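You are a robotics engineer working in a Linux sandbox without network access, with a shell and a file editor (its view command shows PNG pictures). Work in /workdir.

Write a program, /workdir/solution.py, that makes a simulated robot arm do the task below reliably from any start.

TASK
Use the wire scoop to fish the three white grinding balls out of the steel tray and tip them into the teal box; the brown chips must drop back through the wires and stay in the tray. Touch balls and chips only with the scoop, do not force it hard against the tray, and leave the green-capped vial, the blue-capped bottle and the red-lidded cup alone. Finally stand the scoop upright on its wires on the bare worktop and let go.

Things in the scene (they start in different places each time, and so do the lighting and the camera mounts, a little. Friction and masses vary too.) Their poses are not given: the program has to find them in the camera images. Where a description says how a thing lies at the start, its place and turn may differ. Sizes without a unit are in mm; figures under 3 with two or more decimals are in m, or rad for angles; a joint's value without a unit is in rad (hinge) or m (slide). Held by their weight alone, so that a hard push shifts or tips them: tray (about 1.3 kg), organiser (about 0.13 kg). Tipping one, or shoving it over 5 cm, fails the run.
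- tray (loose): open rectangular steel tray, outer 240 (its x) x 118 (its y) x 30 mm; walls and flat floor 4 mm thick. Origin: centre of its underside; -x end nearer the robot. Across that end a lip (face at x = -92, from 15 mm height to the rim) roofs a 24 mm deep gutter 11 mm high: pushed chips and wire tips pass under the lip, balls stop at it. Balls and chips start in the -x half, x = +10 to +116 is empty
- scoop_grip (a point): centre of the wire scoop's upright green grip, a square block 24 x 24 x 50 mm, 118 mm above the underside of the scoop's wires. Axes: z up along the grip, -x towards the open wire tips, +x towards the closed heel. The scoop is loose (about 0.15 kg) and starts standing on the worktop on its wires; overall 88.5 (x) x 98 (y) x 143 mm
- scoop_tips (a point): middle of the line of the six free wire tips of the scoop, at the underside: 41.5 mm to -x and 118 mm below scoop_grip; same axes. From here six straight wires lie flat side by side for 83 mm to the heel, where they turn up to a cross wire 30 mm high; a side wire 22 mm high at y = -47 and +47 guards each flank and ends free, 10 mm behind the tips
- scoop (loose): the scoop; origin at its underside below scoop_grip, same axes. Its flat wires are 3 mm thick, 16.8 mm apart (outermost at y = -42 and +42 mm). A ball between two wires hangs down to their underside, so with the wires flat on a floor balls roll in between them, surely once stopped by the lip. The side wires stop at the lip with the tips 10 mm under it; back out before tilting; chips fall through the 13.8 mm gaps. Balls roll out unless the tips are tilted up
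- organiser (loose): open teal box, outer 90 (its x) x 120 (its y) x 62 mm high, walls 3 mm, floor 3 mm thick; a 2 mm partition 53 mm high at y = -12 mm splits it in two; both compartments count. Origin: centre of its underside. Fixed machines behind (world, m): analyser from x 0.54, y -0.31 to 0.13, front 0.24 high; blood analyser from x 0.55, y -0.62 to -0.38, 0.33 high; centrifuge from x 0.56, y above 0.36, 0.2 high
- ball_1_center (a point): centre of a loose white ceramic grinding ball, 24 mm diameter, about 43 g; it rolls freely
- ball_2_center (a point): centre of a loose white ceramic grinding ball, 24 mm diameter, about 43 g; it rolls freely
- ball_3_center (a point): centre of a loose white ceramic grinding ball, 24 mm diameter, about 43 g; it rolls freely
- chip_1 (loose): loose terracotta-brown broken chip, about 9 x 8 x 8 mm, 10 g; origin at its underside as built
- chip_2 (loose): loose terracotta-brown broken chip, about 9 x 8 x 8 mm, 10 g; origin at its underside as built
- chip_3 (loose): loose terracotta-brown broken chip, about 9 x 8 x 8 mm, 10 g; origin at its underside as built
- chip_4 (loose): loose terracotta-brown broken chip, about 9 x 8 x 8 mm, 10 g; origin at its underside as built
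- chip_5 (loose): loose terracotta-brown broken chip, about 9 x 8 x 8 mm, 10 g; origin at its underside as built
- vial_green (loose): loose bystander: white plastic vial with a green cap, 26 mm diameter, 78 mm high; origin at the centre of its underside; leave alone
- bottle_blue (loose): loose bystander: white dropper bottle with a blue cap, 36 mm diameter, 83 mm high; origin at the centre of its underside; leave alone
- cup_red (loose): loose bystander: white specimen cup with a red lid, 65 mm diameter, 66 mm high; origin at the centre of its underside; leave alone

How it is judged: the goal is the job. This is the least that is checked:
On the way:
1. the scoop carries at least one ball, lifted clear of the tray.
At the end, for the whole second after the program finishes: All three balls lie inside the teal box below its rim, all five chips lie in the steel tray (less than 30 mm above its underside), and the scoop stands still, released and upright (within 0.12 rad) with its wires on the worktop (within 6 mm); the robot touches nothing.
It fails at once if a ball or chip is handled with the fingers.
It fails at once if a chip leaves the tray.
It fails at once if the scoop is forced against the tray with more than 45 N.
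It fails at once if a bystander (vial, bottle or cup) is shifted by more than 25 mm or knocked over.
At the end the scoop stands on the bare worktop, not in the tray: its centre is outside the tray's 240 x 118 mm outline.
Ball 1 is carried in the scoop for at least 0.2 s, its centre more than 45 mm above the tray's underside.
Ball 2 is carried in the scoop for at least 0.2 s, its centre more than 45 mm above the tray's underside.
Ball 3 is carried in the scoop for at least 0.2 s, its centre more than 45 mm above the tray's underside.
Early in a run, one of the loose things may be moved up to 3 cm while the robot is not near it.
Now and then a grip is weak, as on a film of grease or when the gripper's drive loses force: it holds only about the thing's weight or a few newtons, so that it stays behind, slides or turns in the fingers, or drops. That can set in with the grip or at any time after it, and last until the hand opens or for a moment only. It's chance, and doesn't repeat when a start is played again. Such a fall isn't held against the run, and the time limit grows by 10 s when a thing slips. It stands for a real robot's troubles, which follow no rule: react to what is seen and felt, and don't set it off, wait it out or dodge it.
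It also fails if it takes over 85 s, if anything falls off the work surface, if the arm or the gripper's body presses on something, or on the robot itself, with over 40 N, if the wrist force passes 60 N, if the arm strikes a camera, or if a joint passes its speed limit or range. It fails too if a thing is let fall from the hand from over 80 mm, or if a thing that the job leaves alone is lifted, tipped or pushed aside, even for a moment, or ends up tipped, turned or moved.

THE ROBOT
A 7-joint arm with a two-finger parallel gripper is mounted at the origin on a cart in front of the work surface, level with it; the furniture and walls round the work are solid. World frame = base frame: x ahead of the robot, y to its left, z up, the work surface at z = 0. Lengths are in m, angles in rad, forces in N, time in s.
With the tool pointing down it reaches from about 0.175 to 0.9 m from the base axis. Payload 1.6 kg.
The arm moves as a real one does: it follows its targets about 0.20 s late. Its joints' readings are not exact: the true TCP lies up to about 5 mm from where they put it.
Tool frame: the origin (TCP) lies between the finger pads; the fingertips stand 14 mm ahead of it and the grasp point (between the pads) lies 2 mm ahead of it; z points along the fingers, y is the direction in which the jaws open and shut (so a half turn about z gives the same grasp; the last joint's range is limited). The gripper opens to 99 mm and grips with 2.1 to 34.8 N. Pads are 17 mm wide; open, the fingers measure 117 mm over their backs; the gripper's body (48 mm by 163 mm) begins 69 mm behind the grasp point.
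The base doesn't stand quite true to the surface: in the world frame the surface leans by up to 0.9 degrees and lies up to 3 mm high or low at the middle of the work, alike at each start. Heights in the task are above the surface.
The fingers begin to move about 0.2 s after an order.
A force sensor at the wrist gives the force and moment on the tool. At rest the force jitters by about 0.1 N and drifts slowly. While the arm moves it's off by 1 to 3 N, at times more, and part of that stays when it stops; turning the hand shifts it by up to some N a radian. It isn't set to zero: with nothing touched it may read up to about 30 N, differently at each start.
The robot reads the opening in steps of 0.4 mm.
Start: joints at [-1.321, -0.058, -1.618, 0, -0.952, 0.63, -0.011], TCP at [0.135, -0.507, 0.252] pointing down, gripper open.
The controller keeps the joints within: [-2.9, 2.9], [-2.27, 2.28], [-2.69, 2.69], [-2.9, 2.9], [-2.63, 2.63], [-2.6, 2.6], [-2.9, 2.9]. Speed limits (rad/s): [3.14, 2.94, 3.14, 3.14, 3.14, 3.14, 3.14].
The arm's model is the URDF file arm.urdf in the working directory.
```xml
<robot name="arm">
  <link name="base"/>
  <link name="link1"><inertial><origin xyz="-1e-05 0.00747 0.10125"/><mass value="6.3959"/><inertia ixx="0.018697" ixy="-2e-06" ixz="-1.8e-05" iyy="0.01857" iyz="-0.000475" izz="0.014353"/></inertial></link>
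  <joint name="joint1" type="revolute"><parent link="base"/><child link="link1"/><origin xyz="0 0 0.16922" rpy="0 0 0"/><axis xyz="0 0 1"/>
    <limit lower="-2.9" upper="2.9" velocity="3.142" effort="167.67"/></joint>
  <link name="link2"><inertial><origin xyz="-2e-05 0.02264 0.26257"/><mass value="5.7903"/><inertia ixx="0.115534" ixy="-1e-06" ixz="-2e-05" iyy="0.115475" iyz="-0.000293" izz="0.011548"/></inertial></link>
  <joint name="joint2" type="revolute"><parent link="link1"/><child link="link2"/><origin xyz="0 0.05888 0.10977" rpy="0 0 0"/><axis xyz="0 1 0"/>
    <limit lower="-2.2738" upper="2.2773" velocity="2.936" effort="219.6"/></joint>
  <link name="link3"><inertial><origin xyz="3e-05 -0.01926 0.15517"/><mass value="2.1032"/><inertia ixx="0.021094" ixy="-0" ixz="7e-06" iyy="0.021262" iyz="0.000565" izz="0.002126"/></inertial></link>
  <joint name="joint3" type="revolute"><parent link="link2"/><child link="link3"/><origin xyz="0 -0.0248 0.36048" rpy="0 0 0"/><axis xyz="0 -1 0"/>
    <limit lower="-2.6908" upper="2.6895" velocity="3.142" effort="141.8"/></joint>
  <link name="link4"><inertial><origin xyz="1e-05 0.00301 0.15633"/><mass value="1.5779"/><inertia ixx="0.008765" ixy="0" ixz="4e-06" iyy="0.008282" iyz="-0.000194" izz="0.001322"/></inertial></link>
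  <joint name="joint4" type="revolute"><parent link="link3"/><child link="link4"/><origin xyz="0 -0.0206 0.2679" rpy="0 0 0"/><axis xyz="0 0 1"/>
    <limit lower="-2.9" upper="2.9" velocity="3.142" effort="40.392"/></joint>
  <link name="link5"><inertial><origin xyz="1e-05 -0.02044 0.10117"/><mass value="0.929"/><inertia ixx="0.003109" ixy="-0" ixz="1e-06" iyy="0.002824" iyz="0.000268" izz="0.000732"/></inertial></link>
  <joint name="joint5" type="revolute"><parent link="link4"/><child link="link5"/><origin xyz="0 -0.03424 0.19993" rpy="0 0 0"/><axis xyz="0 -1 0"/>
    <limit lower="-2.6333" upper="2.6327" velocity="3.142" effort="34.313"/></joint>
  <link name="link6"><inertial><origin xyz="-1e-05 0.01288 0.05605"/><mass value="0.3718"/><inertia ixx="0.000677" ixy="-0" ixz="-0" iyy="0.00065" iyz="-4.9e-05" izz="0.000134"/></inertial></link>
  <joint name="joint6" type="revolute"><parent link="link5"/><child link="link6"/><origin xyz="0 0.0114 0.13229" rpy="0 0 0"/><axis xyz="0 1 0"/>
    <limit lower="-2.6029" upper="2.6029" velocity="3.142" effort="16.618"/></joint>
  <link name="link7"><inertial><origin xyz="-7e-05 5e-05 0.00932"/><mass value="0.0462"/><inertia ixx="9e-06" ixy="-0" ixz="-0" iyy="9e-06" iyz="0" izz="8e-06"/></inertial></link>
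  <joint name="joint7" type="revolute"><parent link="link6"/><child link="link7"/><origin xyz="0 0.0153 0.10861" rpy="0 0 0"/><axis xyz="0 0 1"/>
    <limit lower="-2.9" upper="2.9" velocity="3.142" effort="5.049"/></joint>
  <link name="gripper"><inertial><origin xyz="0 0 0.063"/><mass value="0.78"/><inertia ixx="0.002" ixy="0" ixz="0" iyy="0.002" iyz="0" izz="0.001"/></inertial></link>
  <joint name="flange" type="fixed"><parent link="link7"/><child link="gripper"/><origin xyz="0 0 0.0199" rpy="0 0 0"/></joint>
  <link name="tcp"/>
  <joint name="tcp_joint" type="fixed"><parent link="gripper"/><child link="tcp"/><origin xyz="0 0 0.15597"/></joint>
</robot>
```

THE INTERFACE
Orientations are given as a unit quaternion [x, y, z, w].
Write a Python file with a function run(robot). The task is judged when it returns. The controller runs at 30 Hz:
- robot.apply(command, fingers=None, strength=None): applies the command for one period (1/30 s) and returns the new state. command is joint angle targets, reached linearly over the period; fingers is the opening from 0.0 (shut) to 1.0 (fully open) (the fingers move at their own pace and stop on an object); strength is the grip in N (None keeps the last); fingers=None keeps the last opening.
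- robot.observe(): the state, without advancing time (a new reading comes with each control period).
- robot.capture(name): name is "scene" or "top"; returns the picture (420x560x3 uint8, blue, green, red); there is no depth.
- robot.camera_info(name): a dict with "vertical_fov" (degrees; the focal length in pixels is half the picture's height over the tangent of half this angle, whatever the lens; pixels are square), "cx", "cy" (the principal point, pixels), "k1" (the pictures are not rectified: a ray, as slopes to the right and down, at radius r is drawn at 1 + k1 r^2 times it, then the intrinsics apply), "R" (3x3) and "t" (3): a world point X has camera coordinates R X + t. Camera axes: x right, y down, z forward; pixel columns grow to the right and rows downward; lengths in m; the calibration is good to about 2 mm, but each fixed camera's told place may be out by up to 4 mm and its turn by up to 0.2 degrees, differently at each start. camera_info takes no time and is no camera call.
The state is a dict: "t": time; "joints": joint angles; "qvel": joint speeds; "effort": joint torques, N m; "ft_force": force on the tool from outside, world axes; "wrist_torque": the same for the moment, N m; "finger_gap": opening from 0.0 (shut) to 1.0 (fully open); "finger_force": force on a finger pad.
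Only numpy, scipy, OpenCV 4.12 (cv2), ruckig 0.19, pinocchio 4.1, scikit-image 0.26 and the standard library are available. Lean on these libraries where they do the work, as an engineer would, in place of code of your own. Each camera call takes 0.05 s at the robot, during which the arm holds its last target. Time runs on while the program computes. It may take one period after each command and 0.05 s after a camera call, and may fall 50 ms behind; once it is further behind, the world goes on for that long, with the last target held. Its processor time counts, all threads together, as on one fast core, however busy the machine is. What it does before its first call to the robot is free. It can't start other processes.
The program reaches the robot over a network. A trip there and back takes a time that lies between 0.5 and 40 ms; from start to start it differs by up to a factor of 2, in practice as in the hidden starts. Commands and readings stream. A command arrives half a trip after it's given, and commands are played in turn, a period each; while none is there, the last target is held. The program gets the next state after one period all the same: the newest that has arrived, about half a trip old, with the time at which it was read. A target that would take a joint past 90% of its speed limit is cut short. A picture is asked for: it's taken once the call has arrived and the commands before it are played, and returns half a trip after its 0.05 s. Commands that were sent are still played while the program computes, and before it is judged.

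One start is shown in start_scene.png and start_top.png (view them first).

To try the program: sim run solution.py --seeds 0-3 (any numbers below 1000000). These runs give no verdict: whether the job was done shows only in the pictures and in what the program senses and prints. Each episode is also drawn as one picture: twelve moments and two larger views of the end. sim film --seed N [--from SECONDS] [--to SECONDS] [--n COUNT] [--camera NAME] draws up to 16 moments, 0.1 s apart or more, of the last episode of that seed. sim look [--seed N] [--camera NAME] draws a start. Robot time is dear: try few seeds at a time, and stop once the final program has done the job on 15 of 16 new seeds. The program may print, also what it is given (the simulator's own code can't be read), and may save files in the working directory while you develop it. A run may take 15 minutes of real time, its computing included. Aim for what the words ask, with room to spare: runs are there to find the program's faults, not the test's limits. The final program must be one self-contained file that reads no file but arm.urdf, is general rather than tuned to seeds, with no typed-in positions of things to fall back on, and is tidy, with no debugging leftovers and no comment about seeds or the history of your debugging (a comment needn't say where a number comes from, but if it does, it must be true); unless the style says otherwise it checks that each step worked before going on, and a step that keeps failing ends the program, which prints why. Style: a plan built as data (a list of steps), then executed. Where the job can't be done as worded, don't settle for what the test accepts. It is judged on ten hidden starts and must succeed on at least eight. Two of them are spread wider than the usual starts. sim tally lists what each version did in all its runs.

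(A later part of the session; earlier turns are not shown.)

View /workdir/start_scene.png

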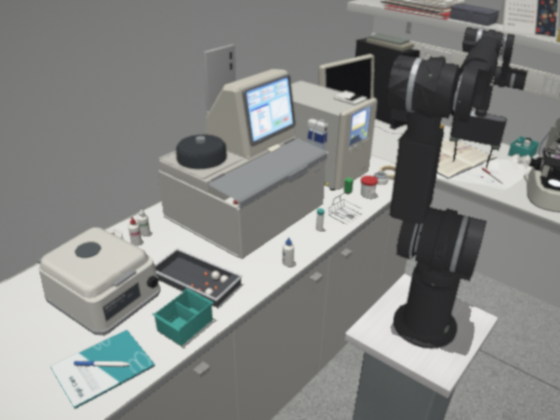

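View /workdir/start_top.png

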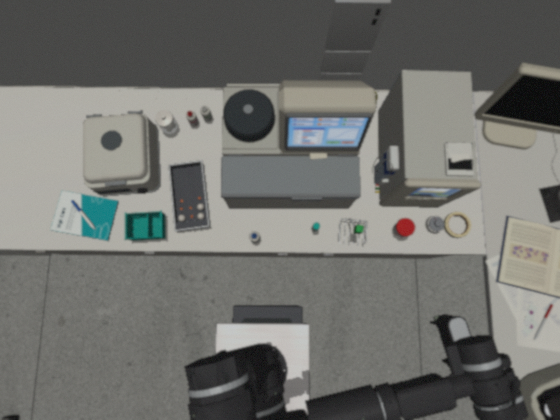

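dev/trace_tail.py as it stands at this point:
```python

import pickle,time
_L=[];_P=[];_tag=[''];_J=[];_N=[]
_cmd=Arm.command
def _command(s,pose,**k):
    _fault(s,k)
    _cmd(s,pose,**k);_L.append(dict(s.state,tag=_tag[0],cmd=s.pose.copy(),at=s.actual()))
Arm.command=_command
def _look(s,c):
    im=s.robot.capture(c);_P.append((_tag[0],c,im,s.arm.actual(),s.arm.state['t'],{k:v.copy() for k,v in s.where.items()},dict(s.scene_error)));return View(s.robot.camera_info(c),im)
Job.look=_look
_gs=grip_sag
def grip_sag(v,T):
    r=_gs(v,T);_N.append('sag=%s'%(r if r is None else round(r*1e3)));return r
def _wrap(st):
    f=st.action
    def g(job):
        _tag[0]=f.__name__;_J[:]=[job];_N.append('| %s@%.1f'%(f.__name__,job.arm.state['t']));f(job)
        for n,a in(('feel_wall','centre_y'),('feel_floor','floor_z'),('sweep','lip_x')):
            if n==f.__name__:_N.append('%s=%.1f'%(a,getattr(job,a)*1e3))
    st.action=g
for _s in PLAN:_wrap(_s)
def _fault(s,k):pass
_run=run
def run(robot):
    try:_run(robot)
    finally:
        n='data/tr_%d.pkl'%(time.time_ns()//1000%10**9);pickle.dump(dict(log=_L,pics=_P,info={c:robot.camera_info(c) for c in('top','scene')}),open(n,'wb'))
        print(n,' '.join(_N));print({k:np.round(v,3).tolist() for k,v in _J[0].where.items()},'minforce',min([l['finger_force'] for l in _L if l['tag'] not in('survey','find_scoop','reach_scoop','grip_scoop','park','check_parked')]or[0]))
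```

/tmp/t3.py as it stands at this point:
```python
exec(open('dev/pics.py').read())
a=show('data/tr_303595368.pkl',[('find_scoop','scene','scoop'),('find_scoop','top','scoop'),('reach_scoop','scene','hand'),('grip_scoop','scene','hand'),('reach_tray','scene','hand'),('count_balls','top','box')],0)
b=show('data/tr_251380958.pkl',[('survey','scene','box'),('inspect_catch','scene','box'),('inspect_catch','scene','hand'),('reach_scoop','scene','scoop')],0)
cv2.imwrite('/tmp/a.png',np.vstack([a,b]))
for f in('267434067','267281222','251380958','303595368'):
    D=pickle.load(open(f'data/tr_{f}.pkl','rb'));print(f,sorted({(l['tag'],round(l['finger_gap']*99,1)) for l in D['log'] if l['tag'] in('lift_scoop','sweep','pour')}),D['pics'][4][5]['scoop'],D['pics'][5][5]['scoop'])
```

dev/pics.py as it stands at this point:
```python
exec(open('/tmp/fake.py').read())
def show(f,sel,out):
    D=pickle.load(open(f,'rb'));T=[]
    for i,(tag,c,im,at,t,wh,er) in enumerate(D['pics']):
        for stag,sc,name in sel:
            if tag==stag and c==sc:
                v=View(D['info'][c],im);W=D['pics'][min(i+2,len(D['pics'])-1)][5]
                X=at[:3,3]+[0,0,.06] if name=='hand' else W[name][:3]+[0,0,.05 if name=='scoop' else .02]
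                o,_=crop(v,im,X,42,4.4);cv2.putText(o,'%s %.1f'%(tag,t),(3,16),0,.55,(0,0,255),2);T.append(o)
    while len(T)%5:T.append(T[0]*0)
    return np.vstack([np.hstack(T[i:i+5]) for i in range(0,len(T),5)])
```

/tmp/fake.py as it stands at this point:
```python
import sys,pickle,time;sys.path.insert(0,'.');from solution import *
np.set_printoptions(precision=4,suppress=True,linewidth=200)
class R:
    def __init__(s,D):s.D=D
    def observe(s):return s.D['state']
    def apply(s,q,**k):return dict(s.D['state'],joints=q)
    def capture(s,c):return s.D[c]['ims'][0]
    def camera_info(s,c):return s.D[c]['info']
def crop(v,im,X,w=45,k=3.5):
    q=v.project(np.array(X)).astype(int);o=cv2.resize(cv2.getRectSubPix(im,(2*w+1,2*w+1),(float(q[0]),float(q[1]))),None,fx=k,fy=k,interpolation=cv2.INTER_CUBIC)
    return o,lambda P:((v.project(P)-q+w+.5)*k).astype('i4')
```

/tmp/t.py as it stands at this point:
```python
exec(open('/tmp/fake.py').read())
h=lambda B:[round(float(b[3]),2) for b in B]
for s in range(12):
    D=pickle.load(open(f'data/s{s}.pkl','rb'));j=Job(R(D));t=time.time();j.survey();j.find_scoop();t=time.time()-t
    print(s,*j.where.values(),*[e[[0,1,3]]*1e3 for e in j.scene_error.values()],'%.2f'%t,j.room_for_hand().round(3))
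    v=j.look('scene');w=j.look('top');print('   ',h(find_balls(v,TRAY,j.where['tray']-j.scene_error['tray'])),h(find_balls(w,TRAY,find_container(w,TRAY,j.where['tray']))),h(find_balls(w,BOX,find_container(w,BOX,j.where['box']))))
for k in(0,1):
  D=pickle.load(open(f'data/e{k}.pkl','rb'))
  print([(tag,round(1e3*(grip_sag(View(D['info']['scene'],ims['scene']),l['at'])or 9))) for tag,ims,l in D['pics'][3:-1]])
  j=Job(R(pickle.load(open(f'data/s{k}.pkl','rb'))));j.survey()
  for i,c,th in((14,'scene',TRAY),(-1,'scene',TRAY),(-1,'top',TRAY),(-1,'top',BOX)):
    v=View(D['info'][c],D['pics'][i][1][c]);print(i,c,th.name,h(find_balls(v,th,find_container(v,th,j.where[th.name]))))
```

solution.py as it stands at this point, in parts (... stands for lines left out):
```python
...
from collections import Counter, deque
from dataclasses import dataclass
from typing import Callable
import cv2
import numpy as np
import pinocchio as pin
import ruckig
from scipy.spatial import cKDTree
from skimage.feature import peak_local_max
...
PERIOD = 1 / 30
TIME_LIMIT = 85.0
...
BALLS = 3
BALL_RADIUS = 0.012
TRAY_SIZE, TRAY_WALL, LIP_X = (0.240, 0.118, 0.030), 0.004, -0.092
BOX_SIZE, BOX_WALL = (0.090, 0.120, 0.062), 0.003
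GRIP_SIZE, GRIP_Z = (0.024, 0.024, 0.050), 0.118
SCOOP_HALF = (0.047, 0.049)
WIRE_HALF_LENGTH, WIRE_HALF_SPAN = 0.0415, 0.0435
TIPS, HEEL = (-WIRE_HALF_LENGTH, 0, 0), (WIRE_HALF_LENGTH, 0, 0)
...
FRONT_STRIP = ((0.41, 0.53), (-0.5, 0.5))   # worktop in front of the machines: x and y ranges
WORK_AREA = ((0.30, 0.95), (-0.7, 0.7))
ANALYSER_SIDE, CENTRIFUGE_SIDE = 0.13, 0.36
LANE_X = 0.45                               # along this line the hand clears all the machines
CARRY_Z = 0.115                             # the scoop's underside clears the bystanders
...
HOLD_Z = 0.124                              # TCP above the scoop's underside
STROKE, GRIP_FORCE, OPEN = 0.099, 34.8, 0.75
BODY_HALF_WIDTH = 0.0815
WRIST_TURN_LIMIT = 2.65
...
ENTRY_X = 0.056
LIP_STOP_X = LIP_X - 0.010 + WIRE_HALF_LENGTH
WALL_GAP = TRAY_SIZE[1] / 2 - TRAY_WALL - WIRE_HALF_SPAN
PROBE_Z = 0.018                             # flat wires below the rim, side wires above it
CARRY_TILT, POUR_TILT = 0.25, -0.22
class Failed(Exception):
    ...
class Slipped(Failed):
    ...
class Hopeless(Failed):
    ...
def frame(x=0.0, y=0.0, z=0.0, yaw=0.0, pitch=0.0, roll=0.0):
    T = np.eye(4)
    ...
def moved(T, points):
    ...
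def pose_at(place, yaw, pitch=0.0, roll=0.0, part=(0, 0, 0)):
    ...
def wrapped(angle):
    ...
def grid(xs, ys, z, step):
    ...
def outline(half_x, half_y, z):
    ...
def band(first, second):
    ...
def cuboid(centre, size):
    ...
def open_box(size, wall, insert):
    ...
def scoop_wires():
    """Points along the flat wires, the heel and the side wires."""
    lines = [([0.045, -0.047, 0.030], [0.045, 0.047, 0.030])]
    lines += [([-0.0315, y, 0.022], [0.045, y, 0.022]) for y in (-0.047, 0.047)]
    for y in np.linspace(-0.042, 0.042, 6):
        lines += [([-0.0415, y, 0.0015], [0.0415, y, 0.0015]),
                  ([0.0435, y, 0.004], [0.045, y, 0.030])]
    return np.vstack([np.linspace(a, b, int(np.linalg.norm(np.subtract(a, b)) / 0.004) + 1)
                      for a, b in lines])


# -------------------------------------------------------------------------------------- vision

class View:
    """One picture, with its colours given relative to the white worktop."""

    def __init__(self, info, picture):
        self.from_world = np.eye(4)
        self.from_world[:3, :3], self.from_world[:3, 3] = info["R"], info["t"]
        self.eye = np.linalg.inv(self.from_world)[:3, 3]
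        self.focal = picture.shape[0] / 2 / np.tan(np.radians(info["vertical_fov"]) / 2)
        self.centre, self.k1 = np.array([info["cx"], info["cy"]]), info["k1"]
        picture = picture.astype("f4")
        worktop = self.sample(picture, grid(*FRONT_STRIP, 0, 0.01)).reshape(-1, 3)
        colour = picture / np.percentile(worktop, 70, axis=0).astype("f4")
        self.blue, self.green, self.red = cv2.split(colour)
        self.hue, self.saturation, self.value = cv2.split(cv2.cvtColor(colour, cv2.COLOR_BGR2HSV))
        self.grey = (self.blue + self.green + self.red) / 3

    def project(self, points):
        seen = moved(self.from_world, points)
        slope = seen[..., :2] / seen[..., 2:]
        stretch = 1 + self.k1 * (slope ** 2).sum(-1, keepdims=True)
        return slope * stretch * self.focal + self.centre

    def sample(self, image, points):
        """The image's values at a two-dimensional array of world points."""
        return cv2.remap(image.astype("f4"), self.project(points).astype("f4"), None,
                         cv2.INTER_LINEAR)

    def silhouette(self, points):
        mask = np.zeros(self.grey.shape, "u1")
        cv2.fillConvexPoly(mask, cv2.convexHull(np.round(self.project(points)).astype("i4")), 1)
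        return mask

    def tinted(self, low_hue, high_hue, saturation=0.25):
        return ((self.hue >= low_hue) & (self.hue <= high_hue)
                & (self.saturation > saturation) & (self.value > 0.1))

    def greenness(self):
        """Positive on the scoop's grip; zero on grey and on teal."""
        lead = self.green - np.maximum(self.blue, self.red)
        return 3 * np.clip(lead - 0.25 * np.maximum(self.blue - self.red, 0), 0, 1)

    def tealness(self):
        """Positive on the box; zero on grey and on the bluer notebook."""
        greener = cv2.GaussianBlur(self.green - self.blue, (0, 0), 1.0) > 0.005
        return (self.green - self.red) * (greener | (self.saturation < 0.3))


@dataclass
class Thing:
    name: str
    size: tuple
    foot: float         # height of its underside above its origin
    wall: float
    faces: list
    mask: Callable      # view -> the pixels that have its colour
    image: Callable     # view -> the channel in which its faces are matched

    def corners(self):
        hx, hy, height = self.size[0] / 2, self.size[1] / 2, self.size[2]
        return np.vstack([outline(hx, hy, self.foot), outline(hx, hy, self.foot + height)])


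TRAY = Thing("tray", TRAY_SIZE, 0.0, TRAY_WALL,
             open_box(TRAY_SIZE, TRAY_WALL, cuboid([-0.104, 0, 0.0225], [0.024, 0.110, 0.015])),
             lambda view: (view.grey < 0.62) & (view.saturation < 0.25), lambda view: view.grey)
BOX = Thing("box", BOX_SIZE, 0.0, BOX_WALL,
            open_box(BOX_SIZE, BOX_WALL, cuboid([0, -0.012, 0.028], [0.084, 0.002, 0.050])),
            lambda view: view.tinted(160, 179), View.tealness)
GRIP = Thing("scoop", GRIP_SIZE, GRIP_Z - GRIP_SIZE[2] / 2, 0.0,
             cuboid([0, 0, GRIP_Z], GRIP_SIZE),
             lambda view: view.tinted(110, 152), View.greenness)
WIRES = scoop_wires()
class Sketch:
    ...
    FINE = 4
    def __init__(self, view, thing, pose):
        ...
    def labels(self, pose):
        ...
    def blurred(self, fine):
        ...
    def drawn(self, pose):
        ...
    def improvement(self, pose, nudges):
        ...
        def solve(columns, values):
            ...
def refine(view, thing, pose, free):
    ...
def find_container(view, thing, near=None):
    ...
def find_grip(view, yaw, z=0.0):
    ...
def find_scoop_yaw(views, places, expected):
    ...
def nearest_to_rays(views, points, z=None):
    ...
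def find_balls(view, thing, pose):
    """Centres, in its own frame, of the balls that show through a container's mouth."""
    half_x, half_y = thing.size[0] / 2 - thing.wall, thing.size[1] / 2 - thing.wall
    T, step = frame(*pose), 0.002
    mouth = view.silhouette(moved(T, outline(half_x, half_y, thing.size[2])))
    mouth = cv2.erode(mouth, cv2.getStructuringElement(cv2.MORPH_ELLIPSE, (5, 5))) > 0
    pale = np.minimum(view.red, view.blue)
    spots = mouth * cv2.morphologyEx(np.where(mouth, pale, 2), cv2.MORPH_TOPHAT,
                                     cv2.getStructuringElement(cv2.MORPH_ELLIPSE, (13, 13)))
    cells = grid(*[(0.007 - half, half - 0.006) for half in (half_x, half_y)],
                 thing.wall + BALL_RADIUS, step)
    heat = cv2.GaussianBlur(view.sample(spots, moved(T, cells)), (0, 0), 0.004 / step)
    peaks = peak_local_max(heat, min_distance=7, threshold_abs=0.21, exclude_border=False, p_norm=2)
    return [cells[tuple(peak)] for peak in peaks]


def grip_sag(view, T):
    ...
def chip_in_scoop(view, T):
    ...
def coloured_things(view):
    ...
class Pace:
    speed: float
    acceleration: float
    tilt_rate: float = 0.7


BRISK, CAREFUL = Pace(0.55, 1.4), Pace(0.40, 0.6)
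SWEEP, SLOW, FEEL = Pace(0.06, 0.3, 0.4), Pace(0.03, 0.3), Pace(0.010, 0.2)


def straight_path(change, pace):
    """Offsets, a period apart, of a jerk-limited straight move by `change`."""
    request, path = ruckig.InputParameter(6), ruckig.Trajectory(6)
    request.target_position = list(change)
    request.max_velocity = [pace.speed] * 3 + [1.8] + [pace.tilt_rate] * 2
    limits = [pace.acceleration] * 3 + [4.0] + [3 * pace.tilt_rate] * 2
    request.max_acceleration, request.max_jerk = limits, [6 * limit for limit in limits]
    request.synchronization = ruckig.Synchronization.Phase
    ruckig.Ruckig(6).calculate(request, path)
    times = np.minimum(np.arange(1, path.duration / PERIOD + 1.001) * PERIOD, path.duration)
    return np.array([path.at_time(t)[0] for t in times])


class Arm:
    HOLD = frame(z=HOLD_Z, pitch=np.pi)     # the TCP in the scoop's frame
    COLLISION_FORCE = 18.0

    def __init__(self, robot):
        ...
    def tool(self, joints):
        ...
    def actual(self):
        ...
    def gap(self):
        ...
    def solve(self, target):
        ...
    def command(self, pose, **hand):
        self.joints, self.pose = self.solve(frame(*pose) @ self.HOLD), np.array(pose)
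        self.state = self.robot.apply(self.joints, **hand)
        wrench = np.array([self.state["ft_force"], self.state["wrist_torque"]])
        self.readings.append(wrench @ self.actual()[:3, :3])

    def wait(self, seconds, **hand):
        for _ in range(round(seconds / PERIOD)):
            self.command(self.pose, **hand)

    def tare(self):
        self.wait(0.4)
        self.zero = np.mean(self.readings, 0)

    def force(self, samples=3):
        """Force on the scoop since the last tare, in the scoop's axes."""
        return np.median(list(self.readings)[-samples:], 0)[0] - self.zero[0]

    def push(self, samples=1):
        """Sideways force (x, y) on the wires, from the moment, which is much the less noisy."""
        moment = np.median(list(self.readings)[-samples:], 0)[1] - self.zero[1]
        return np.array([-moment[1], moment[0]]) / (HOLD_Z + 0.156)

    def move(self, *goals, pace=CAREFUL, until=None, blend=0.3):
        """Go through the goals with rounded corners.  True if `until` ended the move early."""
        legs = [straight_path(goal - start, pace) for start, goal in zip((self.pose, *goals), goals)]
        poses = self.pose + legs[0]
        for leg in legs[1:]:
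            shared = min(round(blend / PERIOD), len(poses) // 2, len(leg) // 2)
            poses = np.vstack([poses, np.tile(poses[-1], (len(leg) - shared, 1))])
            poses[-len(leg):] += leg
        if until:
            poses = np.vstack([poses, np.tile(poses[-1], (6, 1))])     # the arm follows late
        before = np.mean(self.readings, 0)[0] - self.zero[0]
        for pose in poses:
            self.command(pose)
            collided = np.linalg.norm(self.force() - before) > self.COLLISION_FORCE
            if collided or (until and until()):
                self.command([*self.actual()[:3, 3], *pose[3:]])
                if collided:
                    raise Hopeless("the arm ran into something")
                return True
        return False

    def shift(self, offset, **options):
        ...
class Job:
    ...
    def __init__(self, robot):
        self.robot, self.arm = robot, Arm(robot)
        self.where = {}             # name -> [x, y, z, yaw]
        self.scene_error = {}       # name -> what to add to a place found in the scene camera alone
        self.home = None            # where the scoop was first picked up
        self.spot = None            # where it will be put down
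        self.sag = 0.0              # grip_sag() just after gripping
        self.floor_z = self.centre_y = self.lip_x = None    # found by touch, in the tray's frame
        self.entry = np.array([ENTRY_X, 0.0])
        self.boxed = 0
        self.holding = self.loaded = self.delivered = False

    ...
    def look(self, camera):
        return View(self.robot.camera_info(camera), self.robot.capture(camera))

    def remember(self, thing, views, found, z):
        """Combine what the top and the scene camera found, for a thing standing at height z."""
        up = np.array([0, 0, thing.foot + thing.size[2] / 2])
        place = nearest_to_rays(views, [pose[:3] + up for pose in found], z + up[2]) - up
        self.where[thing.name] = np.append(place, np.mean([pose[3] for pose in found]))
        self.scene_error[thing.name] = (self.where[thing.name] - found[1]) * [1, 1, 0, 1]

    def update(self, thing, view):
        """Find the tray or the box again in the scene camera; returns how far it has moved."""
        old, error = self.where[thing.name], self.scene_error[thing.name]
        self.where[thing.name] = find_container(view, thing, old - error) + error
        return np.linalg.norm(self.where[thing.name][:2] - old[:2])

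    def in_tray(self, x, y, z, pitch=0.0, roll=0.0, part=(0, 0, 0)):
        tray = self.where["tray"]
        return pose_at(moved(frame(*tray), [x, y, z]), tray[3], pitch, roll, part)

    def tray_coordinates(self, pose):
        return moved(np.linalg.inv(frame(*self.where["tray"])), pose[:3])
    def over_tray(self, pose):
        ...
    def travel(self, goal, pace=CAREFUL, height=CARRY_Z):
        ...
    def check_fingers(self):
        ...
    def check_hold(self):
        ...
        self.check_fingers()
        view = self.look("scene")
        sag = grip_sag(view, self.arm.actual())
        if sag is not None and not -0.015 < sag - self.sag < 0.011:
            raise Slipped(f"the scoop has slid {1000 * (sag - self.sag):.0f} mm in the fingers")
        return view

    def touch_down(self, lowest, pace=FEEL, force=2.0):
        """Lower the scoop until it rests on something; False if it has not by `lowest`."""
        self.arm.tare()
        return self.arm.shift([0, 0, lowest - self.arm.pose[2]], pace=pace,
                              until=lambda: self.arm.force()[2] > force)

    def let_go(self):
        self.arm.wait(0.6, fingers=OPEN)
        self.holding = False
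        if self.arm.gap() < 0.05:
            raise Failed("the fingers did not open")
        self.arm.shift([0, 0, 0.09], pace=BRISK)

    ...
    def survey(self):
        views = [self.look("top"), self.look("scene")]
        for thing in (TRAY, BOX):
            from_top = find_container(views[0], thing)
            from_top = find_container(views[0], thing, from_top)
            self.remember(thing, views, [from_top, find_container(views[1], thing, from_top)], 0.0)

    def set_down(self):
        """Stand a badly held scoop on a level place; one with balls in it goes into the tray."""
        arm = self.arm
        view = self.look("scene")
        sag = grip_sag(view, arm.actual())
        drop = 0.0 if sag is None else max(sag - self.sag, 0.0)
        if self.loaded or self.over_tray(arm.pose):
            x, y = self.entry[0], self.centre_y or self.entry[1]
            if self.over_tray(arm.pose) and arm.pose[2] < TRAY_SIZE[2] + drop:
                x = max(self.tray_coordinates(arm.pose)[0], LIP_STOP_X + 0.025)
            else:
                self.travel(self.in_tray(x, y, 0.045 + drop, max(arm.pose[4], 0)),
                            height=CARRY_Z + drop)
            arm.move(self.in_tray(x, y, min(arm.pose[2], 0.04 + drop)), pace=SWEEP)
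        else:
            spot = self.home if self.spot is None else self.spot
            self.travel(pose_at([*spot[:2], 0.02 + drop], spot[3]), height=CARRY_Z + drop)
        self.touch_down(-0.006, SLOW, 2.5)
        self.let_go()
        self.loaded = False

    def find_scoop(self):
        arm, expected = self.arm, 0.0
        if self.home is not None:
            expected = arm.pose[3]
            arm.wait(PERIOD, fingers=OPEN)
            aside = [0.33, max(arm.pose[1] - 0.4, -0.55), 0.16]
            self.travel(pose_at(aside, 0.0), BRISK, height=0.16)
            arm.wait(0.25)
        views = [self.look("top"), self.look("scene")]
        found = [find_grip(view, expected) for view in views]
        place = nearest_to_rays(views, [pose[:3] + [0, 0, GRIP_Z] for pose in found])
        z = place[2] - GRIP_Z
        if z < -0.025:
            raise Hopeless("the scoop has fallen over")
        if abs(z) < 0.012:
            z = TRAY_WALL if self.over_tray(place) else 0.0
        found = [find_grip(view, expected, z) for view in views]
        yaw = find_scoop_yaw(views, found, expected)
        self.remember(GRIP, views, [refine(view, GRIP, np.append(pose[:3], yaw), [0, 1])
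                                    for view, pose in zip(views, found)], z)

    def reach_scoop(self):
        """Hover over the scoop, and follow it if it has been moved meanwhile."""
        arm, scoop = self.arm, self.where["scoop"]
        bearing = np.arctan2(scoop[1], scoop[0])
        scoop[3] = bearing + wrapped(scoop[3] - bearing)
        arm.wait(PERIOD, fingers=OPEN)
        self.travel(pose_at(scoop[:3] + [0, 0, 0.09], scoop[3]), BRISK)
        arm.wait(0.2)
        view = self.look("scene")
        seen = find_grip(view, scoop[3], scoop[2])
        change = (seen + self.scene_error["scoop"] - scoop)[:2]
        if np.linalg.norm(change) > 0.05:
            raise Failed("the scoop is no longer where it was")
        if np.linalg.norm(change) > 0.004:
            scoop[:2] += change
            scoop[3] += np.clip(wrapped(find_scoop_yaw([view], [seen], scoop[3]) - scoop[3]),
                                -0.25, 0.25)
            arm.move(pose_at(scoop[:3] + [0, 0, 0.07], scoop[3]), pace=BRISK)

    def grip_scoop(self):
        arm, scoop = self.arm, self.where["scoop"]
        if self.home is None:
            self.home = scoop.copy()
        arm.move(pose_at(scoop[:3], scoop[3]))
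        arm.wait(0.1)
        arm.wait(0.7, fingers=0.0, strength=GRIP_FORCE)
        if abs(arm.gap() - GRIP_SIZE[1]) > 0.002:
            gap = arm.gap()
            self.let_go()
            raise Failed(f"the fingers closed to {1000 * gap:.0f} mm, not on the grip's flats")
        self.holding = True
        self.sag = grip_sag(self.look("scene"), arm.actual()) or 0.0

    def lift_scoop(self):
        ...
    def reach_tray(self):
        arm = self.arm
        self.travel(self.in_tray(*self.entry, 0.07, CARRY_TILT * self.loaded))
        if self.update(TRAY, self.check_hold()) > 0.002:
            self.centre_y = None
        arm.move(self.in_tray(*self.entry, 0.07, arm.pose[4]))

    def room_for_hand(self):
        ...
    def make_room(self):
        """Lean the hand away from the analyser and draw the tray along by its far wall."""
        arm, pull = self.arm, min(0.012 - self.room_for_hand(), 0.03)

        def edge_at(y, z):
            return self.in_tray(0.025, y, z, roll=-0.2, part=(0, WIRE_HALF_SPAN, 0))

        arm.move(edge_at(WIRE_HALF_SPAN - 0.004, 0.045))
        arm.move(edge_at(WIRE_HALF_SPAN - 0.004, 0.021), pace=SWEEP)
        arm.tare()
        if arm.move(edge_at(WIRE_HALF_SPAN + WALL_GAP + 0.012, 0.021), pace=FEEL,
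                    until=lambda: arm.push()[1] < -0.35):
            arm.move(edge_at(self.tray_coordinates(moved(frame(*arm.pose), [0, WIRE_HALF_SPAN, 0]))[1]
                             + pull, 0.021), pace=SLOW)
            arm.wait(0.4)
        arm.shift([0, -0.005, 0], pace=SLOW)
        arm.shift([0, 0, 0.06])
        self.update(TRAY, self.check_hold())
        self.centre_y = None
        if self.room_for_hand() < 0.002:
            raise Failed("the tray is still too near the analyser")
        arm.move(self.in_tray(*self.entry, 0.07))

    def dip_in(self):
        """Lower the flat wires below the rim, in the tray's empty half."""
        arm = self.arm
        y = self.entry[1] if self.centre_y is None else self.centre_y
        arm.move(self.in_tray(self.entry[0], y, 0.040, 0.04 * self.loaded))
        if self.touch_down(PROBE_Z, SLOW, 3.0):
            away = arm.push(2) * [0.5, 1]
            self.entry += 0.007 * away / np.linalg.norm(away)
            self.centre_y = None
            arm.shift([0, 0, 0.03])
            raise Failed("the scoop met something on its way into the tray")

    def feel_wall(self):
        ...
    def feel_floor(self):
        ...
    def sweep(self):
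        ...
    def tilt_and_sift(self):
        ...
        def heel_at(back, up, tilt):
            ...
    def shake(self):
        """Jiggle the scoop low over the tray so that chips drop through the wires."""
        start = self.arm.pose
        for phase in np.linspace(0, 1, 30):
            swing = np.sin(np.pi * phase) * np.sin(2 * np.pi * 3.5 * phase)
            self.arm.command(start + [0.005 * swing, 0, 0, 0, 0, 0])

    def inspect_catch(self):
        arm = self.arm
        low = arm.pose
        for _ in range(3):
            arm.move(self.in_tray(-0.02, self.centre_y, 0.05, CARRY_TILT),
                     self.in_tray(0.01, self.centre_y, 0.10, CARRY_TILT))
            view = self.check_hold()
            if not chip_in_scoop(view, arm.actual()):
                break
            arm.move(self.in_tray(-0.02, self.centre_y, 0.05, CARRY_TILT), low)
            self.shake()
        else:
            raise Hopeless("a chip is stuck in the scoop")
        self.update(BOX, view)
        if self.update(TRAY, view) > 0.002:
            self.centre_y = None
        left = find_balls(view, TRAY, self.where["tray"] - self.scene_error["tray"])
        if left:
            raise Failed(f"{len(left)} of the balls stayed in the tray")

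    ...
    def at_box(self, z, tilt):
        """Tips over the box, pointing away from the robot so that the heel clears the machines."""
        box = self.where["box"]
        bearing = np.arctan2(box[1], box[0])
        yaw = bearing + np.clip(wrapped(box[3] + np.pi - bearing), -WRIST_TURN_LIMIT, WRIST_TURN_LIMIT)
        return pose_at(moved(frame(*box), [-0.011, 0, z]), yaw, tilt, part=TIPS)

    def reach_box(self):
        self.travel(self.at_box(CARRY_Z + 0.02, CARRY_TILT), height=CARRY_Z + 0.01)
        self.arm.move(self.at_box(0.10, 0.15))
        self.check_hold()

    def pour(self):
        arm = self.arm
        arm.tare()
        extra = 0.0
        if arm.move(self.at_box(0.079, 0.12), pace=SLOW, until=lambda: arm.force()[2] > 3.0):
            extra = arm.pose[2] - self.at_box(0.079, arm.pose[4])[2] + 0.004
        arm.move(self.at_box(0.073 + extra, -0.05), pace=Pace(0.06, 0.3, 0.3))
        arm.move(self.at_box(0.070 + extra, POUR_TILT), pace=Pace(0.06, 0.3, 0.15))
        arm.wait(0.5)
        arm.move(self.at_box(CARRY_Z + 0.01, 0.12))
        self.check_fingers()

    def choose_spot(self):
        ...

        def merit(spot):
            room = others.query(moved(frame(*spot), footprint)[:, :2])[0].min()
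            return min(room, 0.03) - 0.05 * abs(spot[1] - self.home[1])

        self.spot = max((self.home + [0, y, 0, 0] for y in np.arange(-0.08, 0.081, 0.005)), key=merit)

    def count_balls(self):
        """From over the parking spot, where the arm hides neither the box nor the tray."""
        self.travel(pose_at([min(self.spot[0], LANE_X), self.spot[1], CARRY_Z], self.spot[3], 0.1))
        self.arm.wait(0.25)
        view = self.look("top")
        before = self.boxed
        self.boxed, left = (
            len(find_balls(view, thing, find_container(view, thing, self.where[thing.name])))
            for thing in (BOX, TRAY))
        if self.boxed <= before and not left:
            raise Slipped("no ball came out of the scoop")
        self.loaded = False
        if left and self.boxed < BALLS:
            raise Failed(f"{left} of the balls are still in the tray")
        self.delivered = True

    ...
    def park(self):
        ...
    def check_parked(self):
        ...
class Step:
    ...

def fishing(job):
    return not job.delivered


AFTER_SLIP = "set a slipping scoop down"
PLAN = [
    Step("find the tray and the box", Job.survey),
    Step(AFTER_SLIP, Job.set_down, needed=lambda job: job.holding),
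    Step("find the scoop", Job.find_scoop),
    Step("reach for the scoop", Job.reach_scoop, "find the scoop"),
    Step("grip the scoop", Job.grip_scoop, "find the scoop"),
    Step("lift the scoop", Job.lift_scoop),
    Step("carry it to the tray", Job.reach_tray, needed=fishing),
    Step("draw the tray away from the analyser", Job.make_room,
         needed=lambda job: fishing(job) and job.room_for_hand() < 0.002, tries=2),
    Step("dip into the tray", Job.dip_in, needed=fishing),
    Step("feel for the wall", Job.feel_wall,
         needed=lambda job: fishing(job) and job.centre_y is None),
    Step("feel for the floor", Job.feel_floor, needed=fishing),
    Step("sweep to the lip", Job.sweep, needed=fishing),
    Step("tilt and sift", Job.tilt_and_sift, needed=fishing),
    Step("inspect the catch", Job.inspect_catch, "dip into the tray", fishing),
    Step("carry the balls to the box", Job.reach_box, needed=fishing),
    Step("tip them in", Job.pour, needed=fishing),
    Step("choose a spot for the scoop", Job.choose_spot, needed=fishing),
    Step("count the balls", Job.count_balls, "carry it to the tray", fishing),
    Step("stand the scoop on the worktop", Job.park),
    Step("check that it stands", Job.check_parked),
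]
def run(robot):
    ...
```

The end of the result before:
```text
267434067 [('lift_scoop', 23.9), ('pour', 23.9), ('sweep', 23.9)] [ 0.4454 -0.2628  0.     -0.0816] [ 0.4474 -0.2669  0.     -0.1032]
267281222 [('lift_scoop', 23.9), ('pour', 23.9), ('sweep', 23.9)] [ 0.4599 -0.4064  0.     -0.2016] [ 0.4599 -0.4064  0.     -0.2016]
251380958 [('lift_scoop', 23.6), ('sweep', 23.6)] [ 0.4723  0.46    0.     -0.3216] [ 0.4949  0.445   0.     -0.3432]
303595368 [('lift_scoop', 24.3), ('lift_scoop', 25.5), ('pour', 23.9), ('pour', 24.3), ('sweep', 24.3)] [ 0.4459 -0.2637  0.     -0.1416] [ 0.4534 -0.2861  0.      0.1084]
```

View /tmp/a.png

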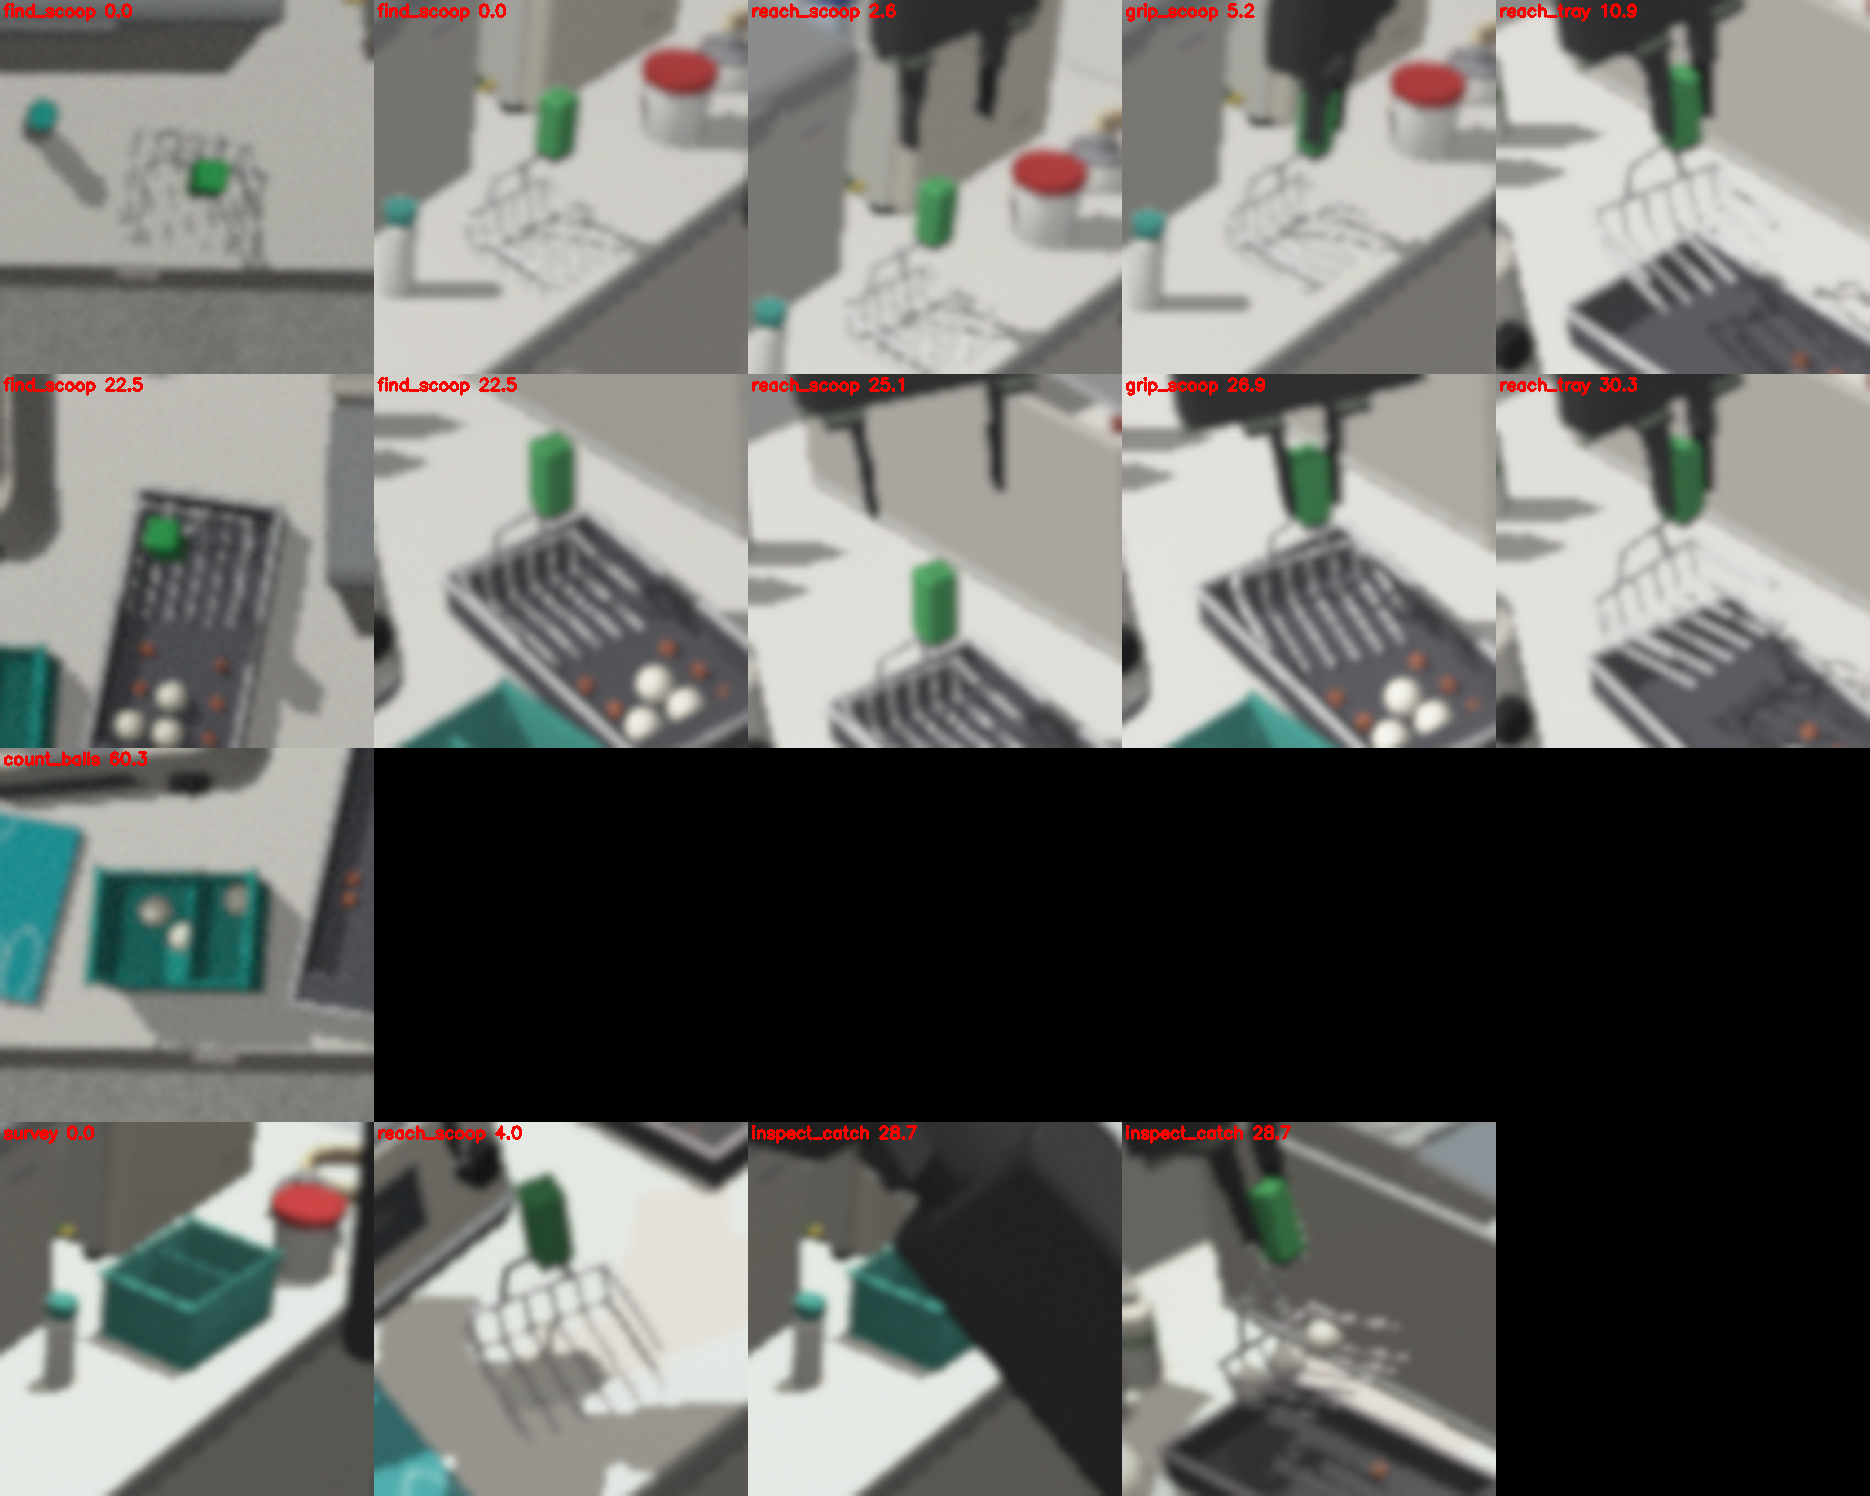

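```bash
cd /workdir; python3 - <<'E'
s=open('solution.py').read()
def rep(a,b):
    global s
    assert s.count(a)==1,(s.count(a),a);s=s.replace(a,b)
def between(a,b,new):
    global s
    i=s.index(a);j=s.index(b,i);s=s[:i]+new+s[j:]
# wrench in world axes
rep('''        wrench = np.array([self.state["ft_force"], self.state["wrist_torque"]])
        self.readings.append(wrench @ self.actual()[:3, :3])
''','''        self.readings.append(np.array([self.state["ft_force"], self.state["wrist_torque"]]))
''')
between("    def force(self","    def move(self",'''    def wrench(self, samples):
        """Force and moment since the last tare, in the scoop's axes."""
        return (np.median(list(self.readings)[-samples:], 0) - self.zero) @ frame(*self.pose)[:3, :3]

    def support(self):
        """Upward force on the scoop."""
        return self.wrench(3)[0, 2]

    def push(self, samples=1):
        """Sideways force (x, y) on the wires, from the moment, which is much the less noisy."""
        moment = self.wrench(samples)[1]
        return np.array([-moment[1], moment[0]]) / (HOLD_Z + self.SENSOR_TO_TCP)

    def line_of_sight(self, eye, point):
        """How far the arm's links stay from the line between a camera and a point."""
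        tcp = self.tool(self.state["joints"])[:3, 3]
        chain = np.array([joint.translation for joint in self.data.oMi] + [tcp])
        links = np.linspace(chain[:-1], chain[1:], 8).reshape(-1, 3)
        return cKDTree(links).query(np.linspace(eye, point, 60))[0].min()

''')
rep("    COLLISION_FORCE = 18.0\n","    SENSOR_TO_TCP = 0.156\n    COLLISION_FORCE = 20.0\n    DRIFT_PER_RADIAN = 10.0                 # of the force reading, as the hand turns\n")
rep('''        before = np.mean(self.readings, 0)[0] - self.zero[0]
''','''        force, yaw = np.median(self.readings, 0)[0], self.pose[3]
''')
rep('''            collided = np.linalg.norm(self.force() - before) > self.COLLISION_FORCE
''','''            collided = (np.linalg.norm(np.median(self.readings, 0)[0] - force)
                        > self.COLLISION_FORCE + self.DRIFT_PER_RADIAN * abs(pose[3] - yaw))
''')
rep("until=lambda: arm.force()[2] > 3.0","until=lambda: arm.support() > 3.0")
between("    def touch_down(","    def let_go",'''    def touch_down(self, lowest, pace=FEEL):
        """Lower the scoop until it rests on something; False if it has not by `lowest`."""
        self.arm.tare()
        return self.arm.shift([0, 0, lowest - self.arm.pose[2]], pace=pace,
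                              until=lambda: self.arm.support() > 2.0)

''')
rep("self.touch_down(-0.006, SLOW, 2.5)","self.touch_down(-0.006, SLOW)")
rep("Pace(0.03, 0.3)","Pace(0.025, 0.3)")
rep('''        if self.touch_down(PROBE_Z, SLOW, 3.0):
''','''        arm.tare()
        if arm.shift([0, 0, PROBE_Z - arm.pose[2]], pace=SLOW,
                     until=lambda: arm.support() > 3.0 or np.linalg.norm(arm.push(2)) > 0.7):
''')
# per-camera errors
rep('''        self.scene_error = {}       # name -> what to add to a place found in the scene camera alone
''','''        self.error = {}             # (name, camera) -> what to add to a pose from that camera alone
''')
rep('''        self.scene_error[thing.name] = (self.where[thing.name] - found[1]) * [1, 1, 0, 1]
''','''        for view, pose in zip(views, found):
            self.error[thing.name, view.camera] = self.where[thing.name] - pose
''')
between("    def update(self","    def in_tray",'''    def as_seen(self, thing, view):
        return self.where[thing.name] - self.error[thing.name, view.camera]

    def update(self, thing, view):
        """Find the tray or the box again, in one picture."""
        old = self.as_seen(thing, view)
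        change = find_container(view, thing, old) - old
        if np.linalg.norm(change[:2]) > 0.002 or abs(change[3]) > 0.015:
            self.where[thing.name] += change
            if thing is TRAY:
                self.centre_y = None

''')
rep("return View(self.robot.camera_info(camera), self.robot.capture(camera))","return View(camera, self.robot.camera_info(camera), self.robot.capture(camera))")
rep('''    def __init__(self, info, picture):
''','''    def __init__(self, camera, info, picture):
        self.camera = camera
''')
rep('''        if self.update(TRAY, self.check_hold()) > 0.002:
            self.centre_y = None
''','''        self.update(TRAY, self.check_hold())
''')
between("        self.update(BOX, view)","        if left:",'''        self.update(TRAY, view)
        left = find_balls(view, TRAY, self.as_seen(TRAY, view))
''')
rep('''    def reach_box(self):
''','''    def reach_box(self):
        place = self.where["box"][:3]
        self.update(BOX, max((self.look("top"), self.look("scene")),
                             key=lambda view: self.arm.line_of_sight(view.eye, place)))
''')
between("    def find_scoop(self)","        views = [",'''    def stand_aside(self):
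        """Take the empty hand out of the cameras' way."""
        arm = self.arm
        self.scoop_yaw = arm.pose[3]
        arm.wait(PERIOD, fingers=OPEN)
        self.travel(pose_at([0.33, max(arm.pose[1] - 0.45, -0.6), 0.16], 0.0), BRISK, height=0.16)
        arm.wait(0.25)

    def find_scoop(self):
        expected = self.scoop_yaw
''')
rep('''        yaw = find_scoop_yaw(views, found, expected)
''','''        yaw = self.where["tray"][3] if z == TRAY_WALL else find_scoop_yaw(views, found, expected)
''')
rep("        self.home = None  ","        self.scoop_yaw = 0.0        # the scoop's likeliest turn\n        self.home = None  ")
between("        seen = find_grip(view, scoop[3], scoop[2])","    def grip_scoop",'''        change = find_grip(view, scoop[3], scoop[2]) - self.as_seen(GRIP, view)
        if np.linalg.norm(change) > 0.05:
            raise Failed("the scoop is no longer where it was")
        if np.linalg.norm(change) > 0.005:
            scoop += change
            arm.move(pose_at(scoop[:3] + [0, 0, 0.07], scoop[3]), pace=BRISK)

''')
between("        arm.wait(0.1)\n        arm.wait(0.7","            gap = arm.gap()",'''        for _ in range(2):      # a second squeeze squares up a grip that the first caught askew
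            for opening in np.linspace(arm.state["finger_gap"], 0.15, 12):
                arm.wait(PERIOD, fingers=opening, strength=GRIP_FORCE)
            arm.wait(0.45, fingers=0.0)
            if abs(arm.gap() - GRIP_SIZE[1]) < 0.0006:
                break
            arm.wait(0.5, fingers=0.45)
        else:
''')
rep('''            gap = arm.gap()
            self.let_go()
            raise Failed(f"the fingers closed to {1000 * gap:.0f} mm, not on the grip's flats")
''','''            self.let_go()
            raise Failed("the fingers did not close on the grip's flats")
''')
rep("    pale = np.minimum(view.red, view.blue)\n","")
rep("np.where(mouth, pale, 2)","np.where(mouth, thing.ball_image(view), 2)")
rep("    image: Callable     # view -> the channel in which its faces are matched\n","    image: Callable     # view -> the channel in which its faces are matched\n    ball_image: Callable = None     # view -> the channel in which balls inside it stand out\n")
rep("lambda view: view.grey)","lambda view: view.grey,\n             lambda view: np.minimum(view.red, view.blue))")
rep("View.tealness)","View.tealness,\n            lambda view: view.red / (view.green + 0.1))")
rep('''    Step("find the tray and the box", Job.survey),
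    Step(AFTER_SLIP, Job.set_down, needed=lambda job: job.holding),
''','''    Step(AFTER_SLIP, Job.set_down, needed=lambda job: job.holding),
    Step("clear the view", Job.stand_aside, needed=lambda job: "scoop" in job.where),
    Step("find the tray and the box", Job.survey, needed=fishing),
''')
rep('Job.reach_scoop, "find the scoop")','Job.reach_scoop, "clear the view")')
rep('Job.grip_scoop, "find the scoop")','Job.grip_scoop, "clear the view")')
rep('''find_container(views[1], thing, from_top)], 0.0)
''','''find_container(views[1], thing, from_top)], 0.0)
        self.centre_y = None
''')
open('solution.py','w').write(s)
t=open('dev/trace_tail.py').read().replace("dict(s.scene_error)","dict(s.error)").replace("View(s.robot","View(c,s.robot")
open('dev/trace_tail.py','w').write(t)
t=open('dev/pics.py').read().replace("View(D","View(c,D");open('dev/pics.py','w').write(t)
E
cat > /tmp/t.py <<'E'
exec(open('/tmp/fake.py').read().replace('from solution import *',''))
exec(open('solution.py').read().replace("threshold_abs=0.21","threshold_abs=0.08").replace("[cells[tuple(peak)] for","[round(float(heat[tuple(peak)]),2) for"))
for s in range(12):
    D=pickle.load(open(f'data/s{s}.pkl','rb'));j=Job(R(D));j.survey();w=j.look('top');print(find_balls(w,BOX,j.as_seen(BOX,w)),end=' ')
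import glob
for f in glob.glob('data/tr_*'):
    D=pickle.load(open(f,'rb'))
    for tag,c,im,at,t,wh,er in D['pics']:
        v=View(c,D['info'][c],im)
        if tag=='count_balls':print(f,tag,[find_balls(v,th,find_container(v,th,wh[th.name])) for th in(BOX,TRAY)])
        if tag=='inspect_catch' and c=='scene':print(f,tag,[find_balls(v,th,find_container(v,th,wh[th.name])) for th in(TRAY,)])
E
python3 /tmp/t.py
```

```text
Traceback (most recent call last):
  File "/tmp/t.py", line 1, in <module>
    exec(open('/tmp/fake.py').read().replace('from solution import *',''))
    ~~~~^^^^^^^^^^^^^^^^^^^^^^^^^^^^^^^^^^^^^^^^^^^^^^^^^^^^^^^^^^^^^^^^^^
  File "<string>", line 2, in <module>
NameError: name 'np' is not defined
```

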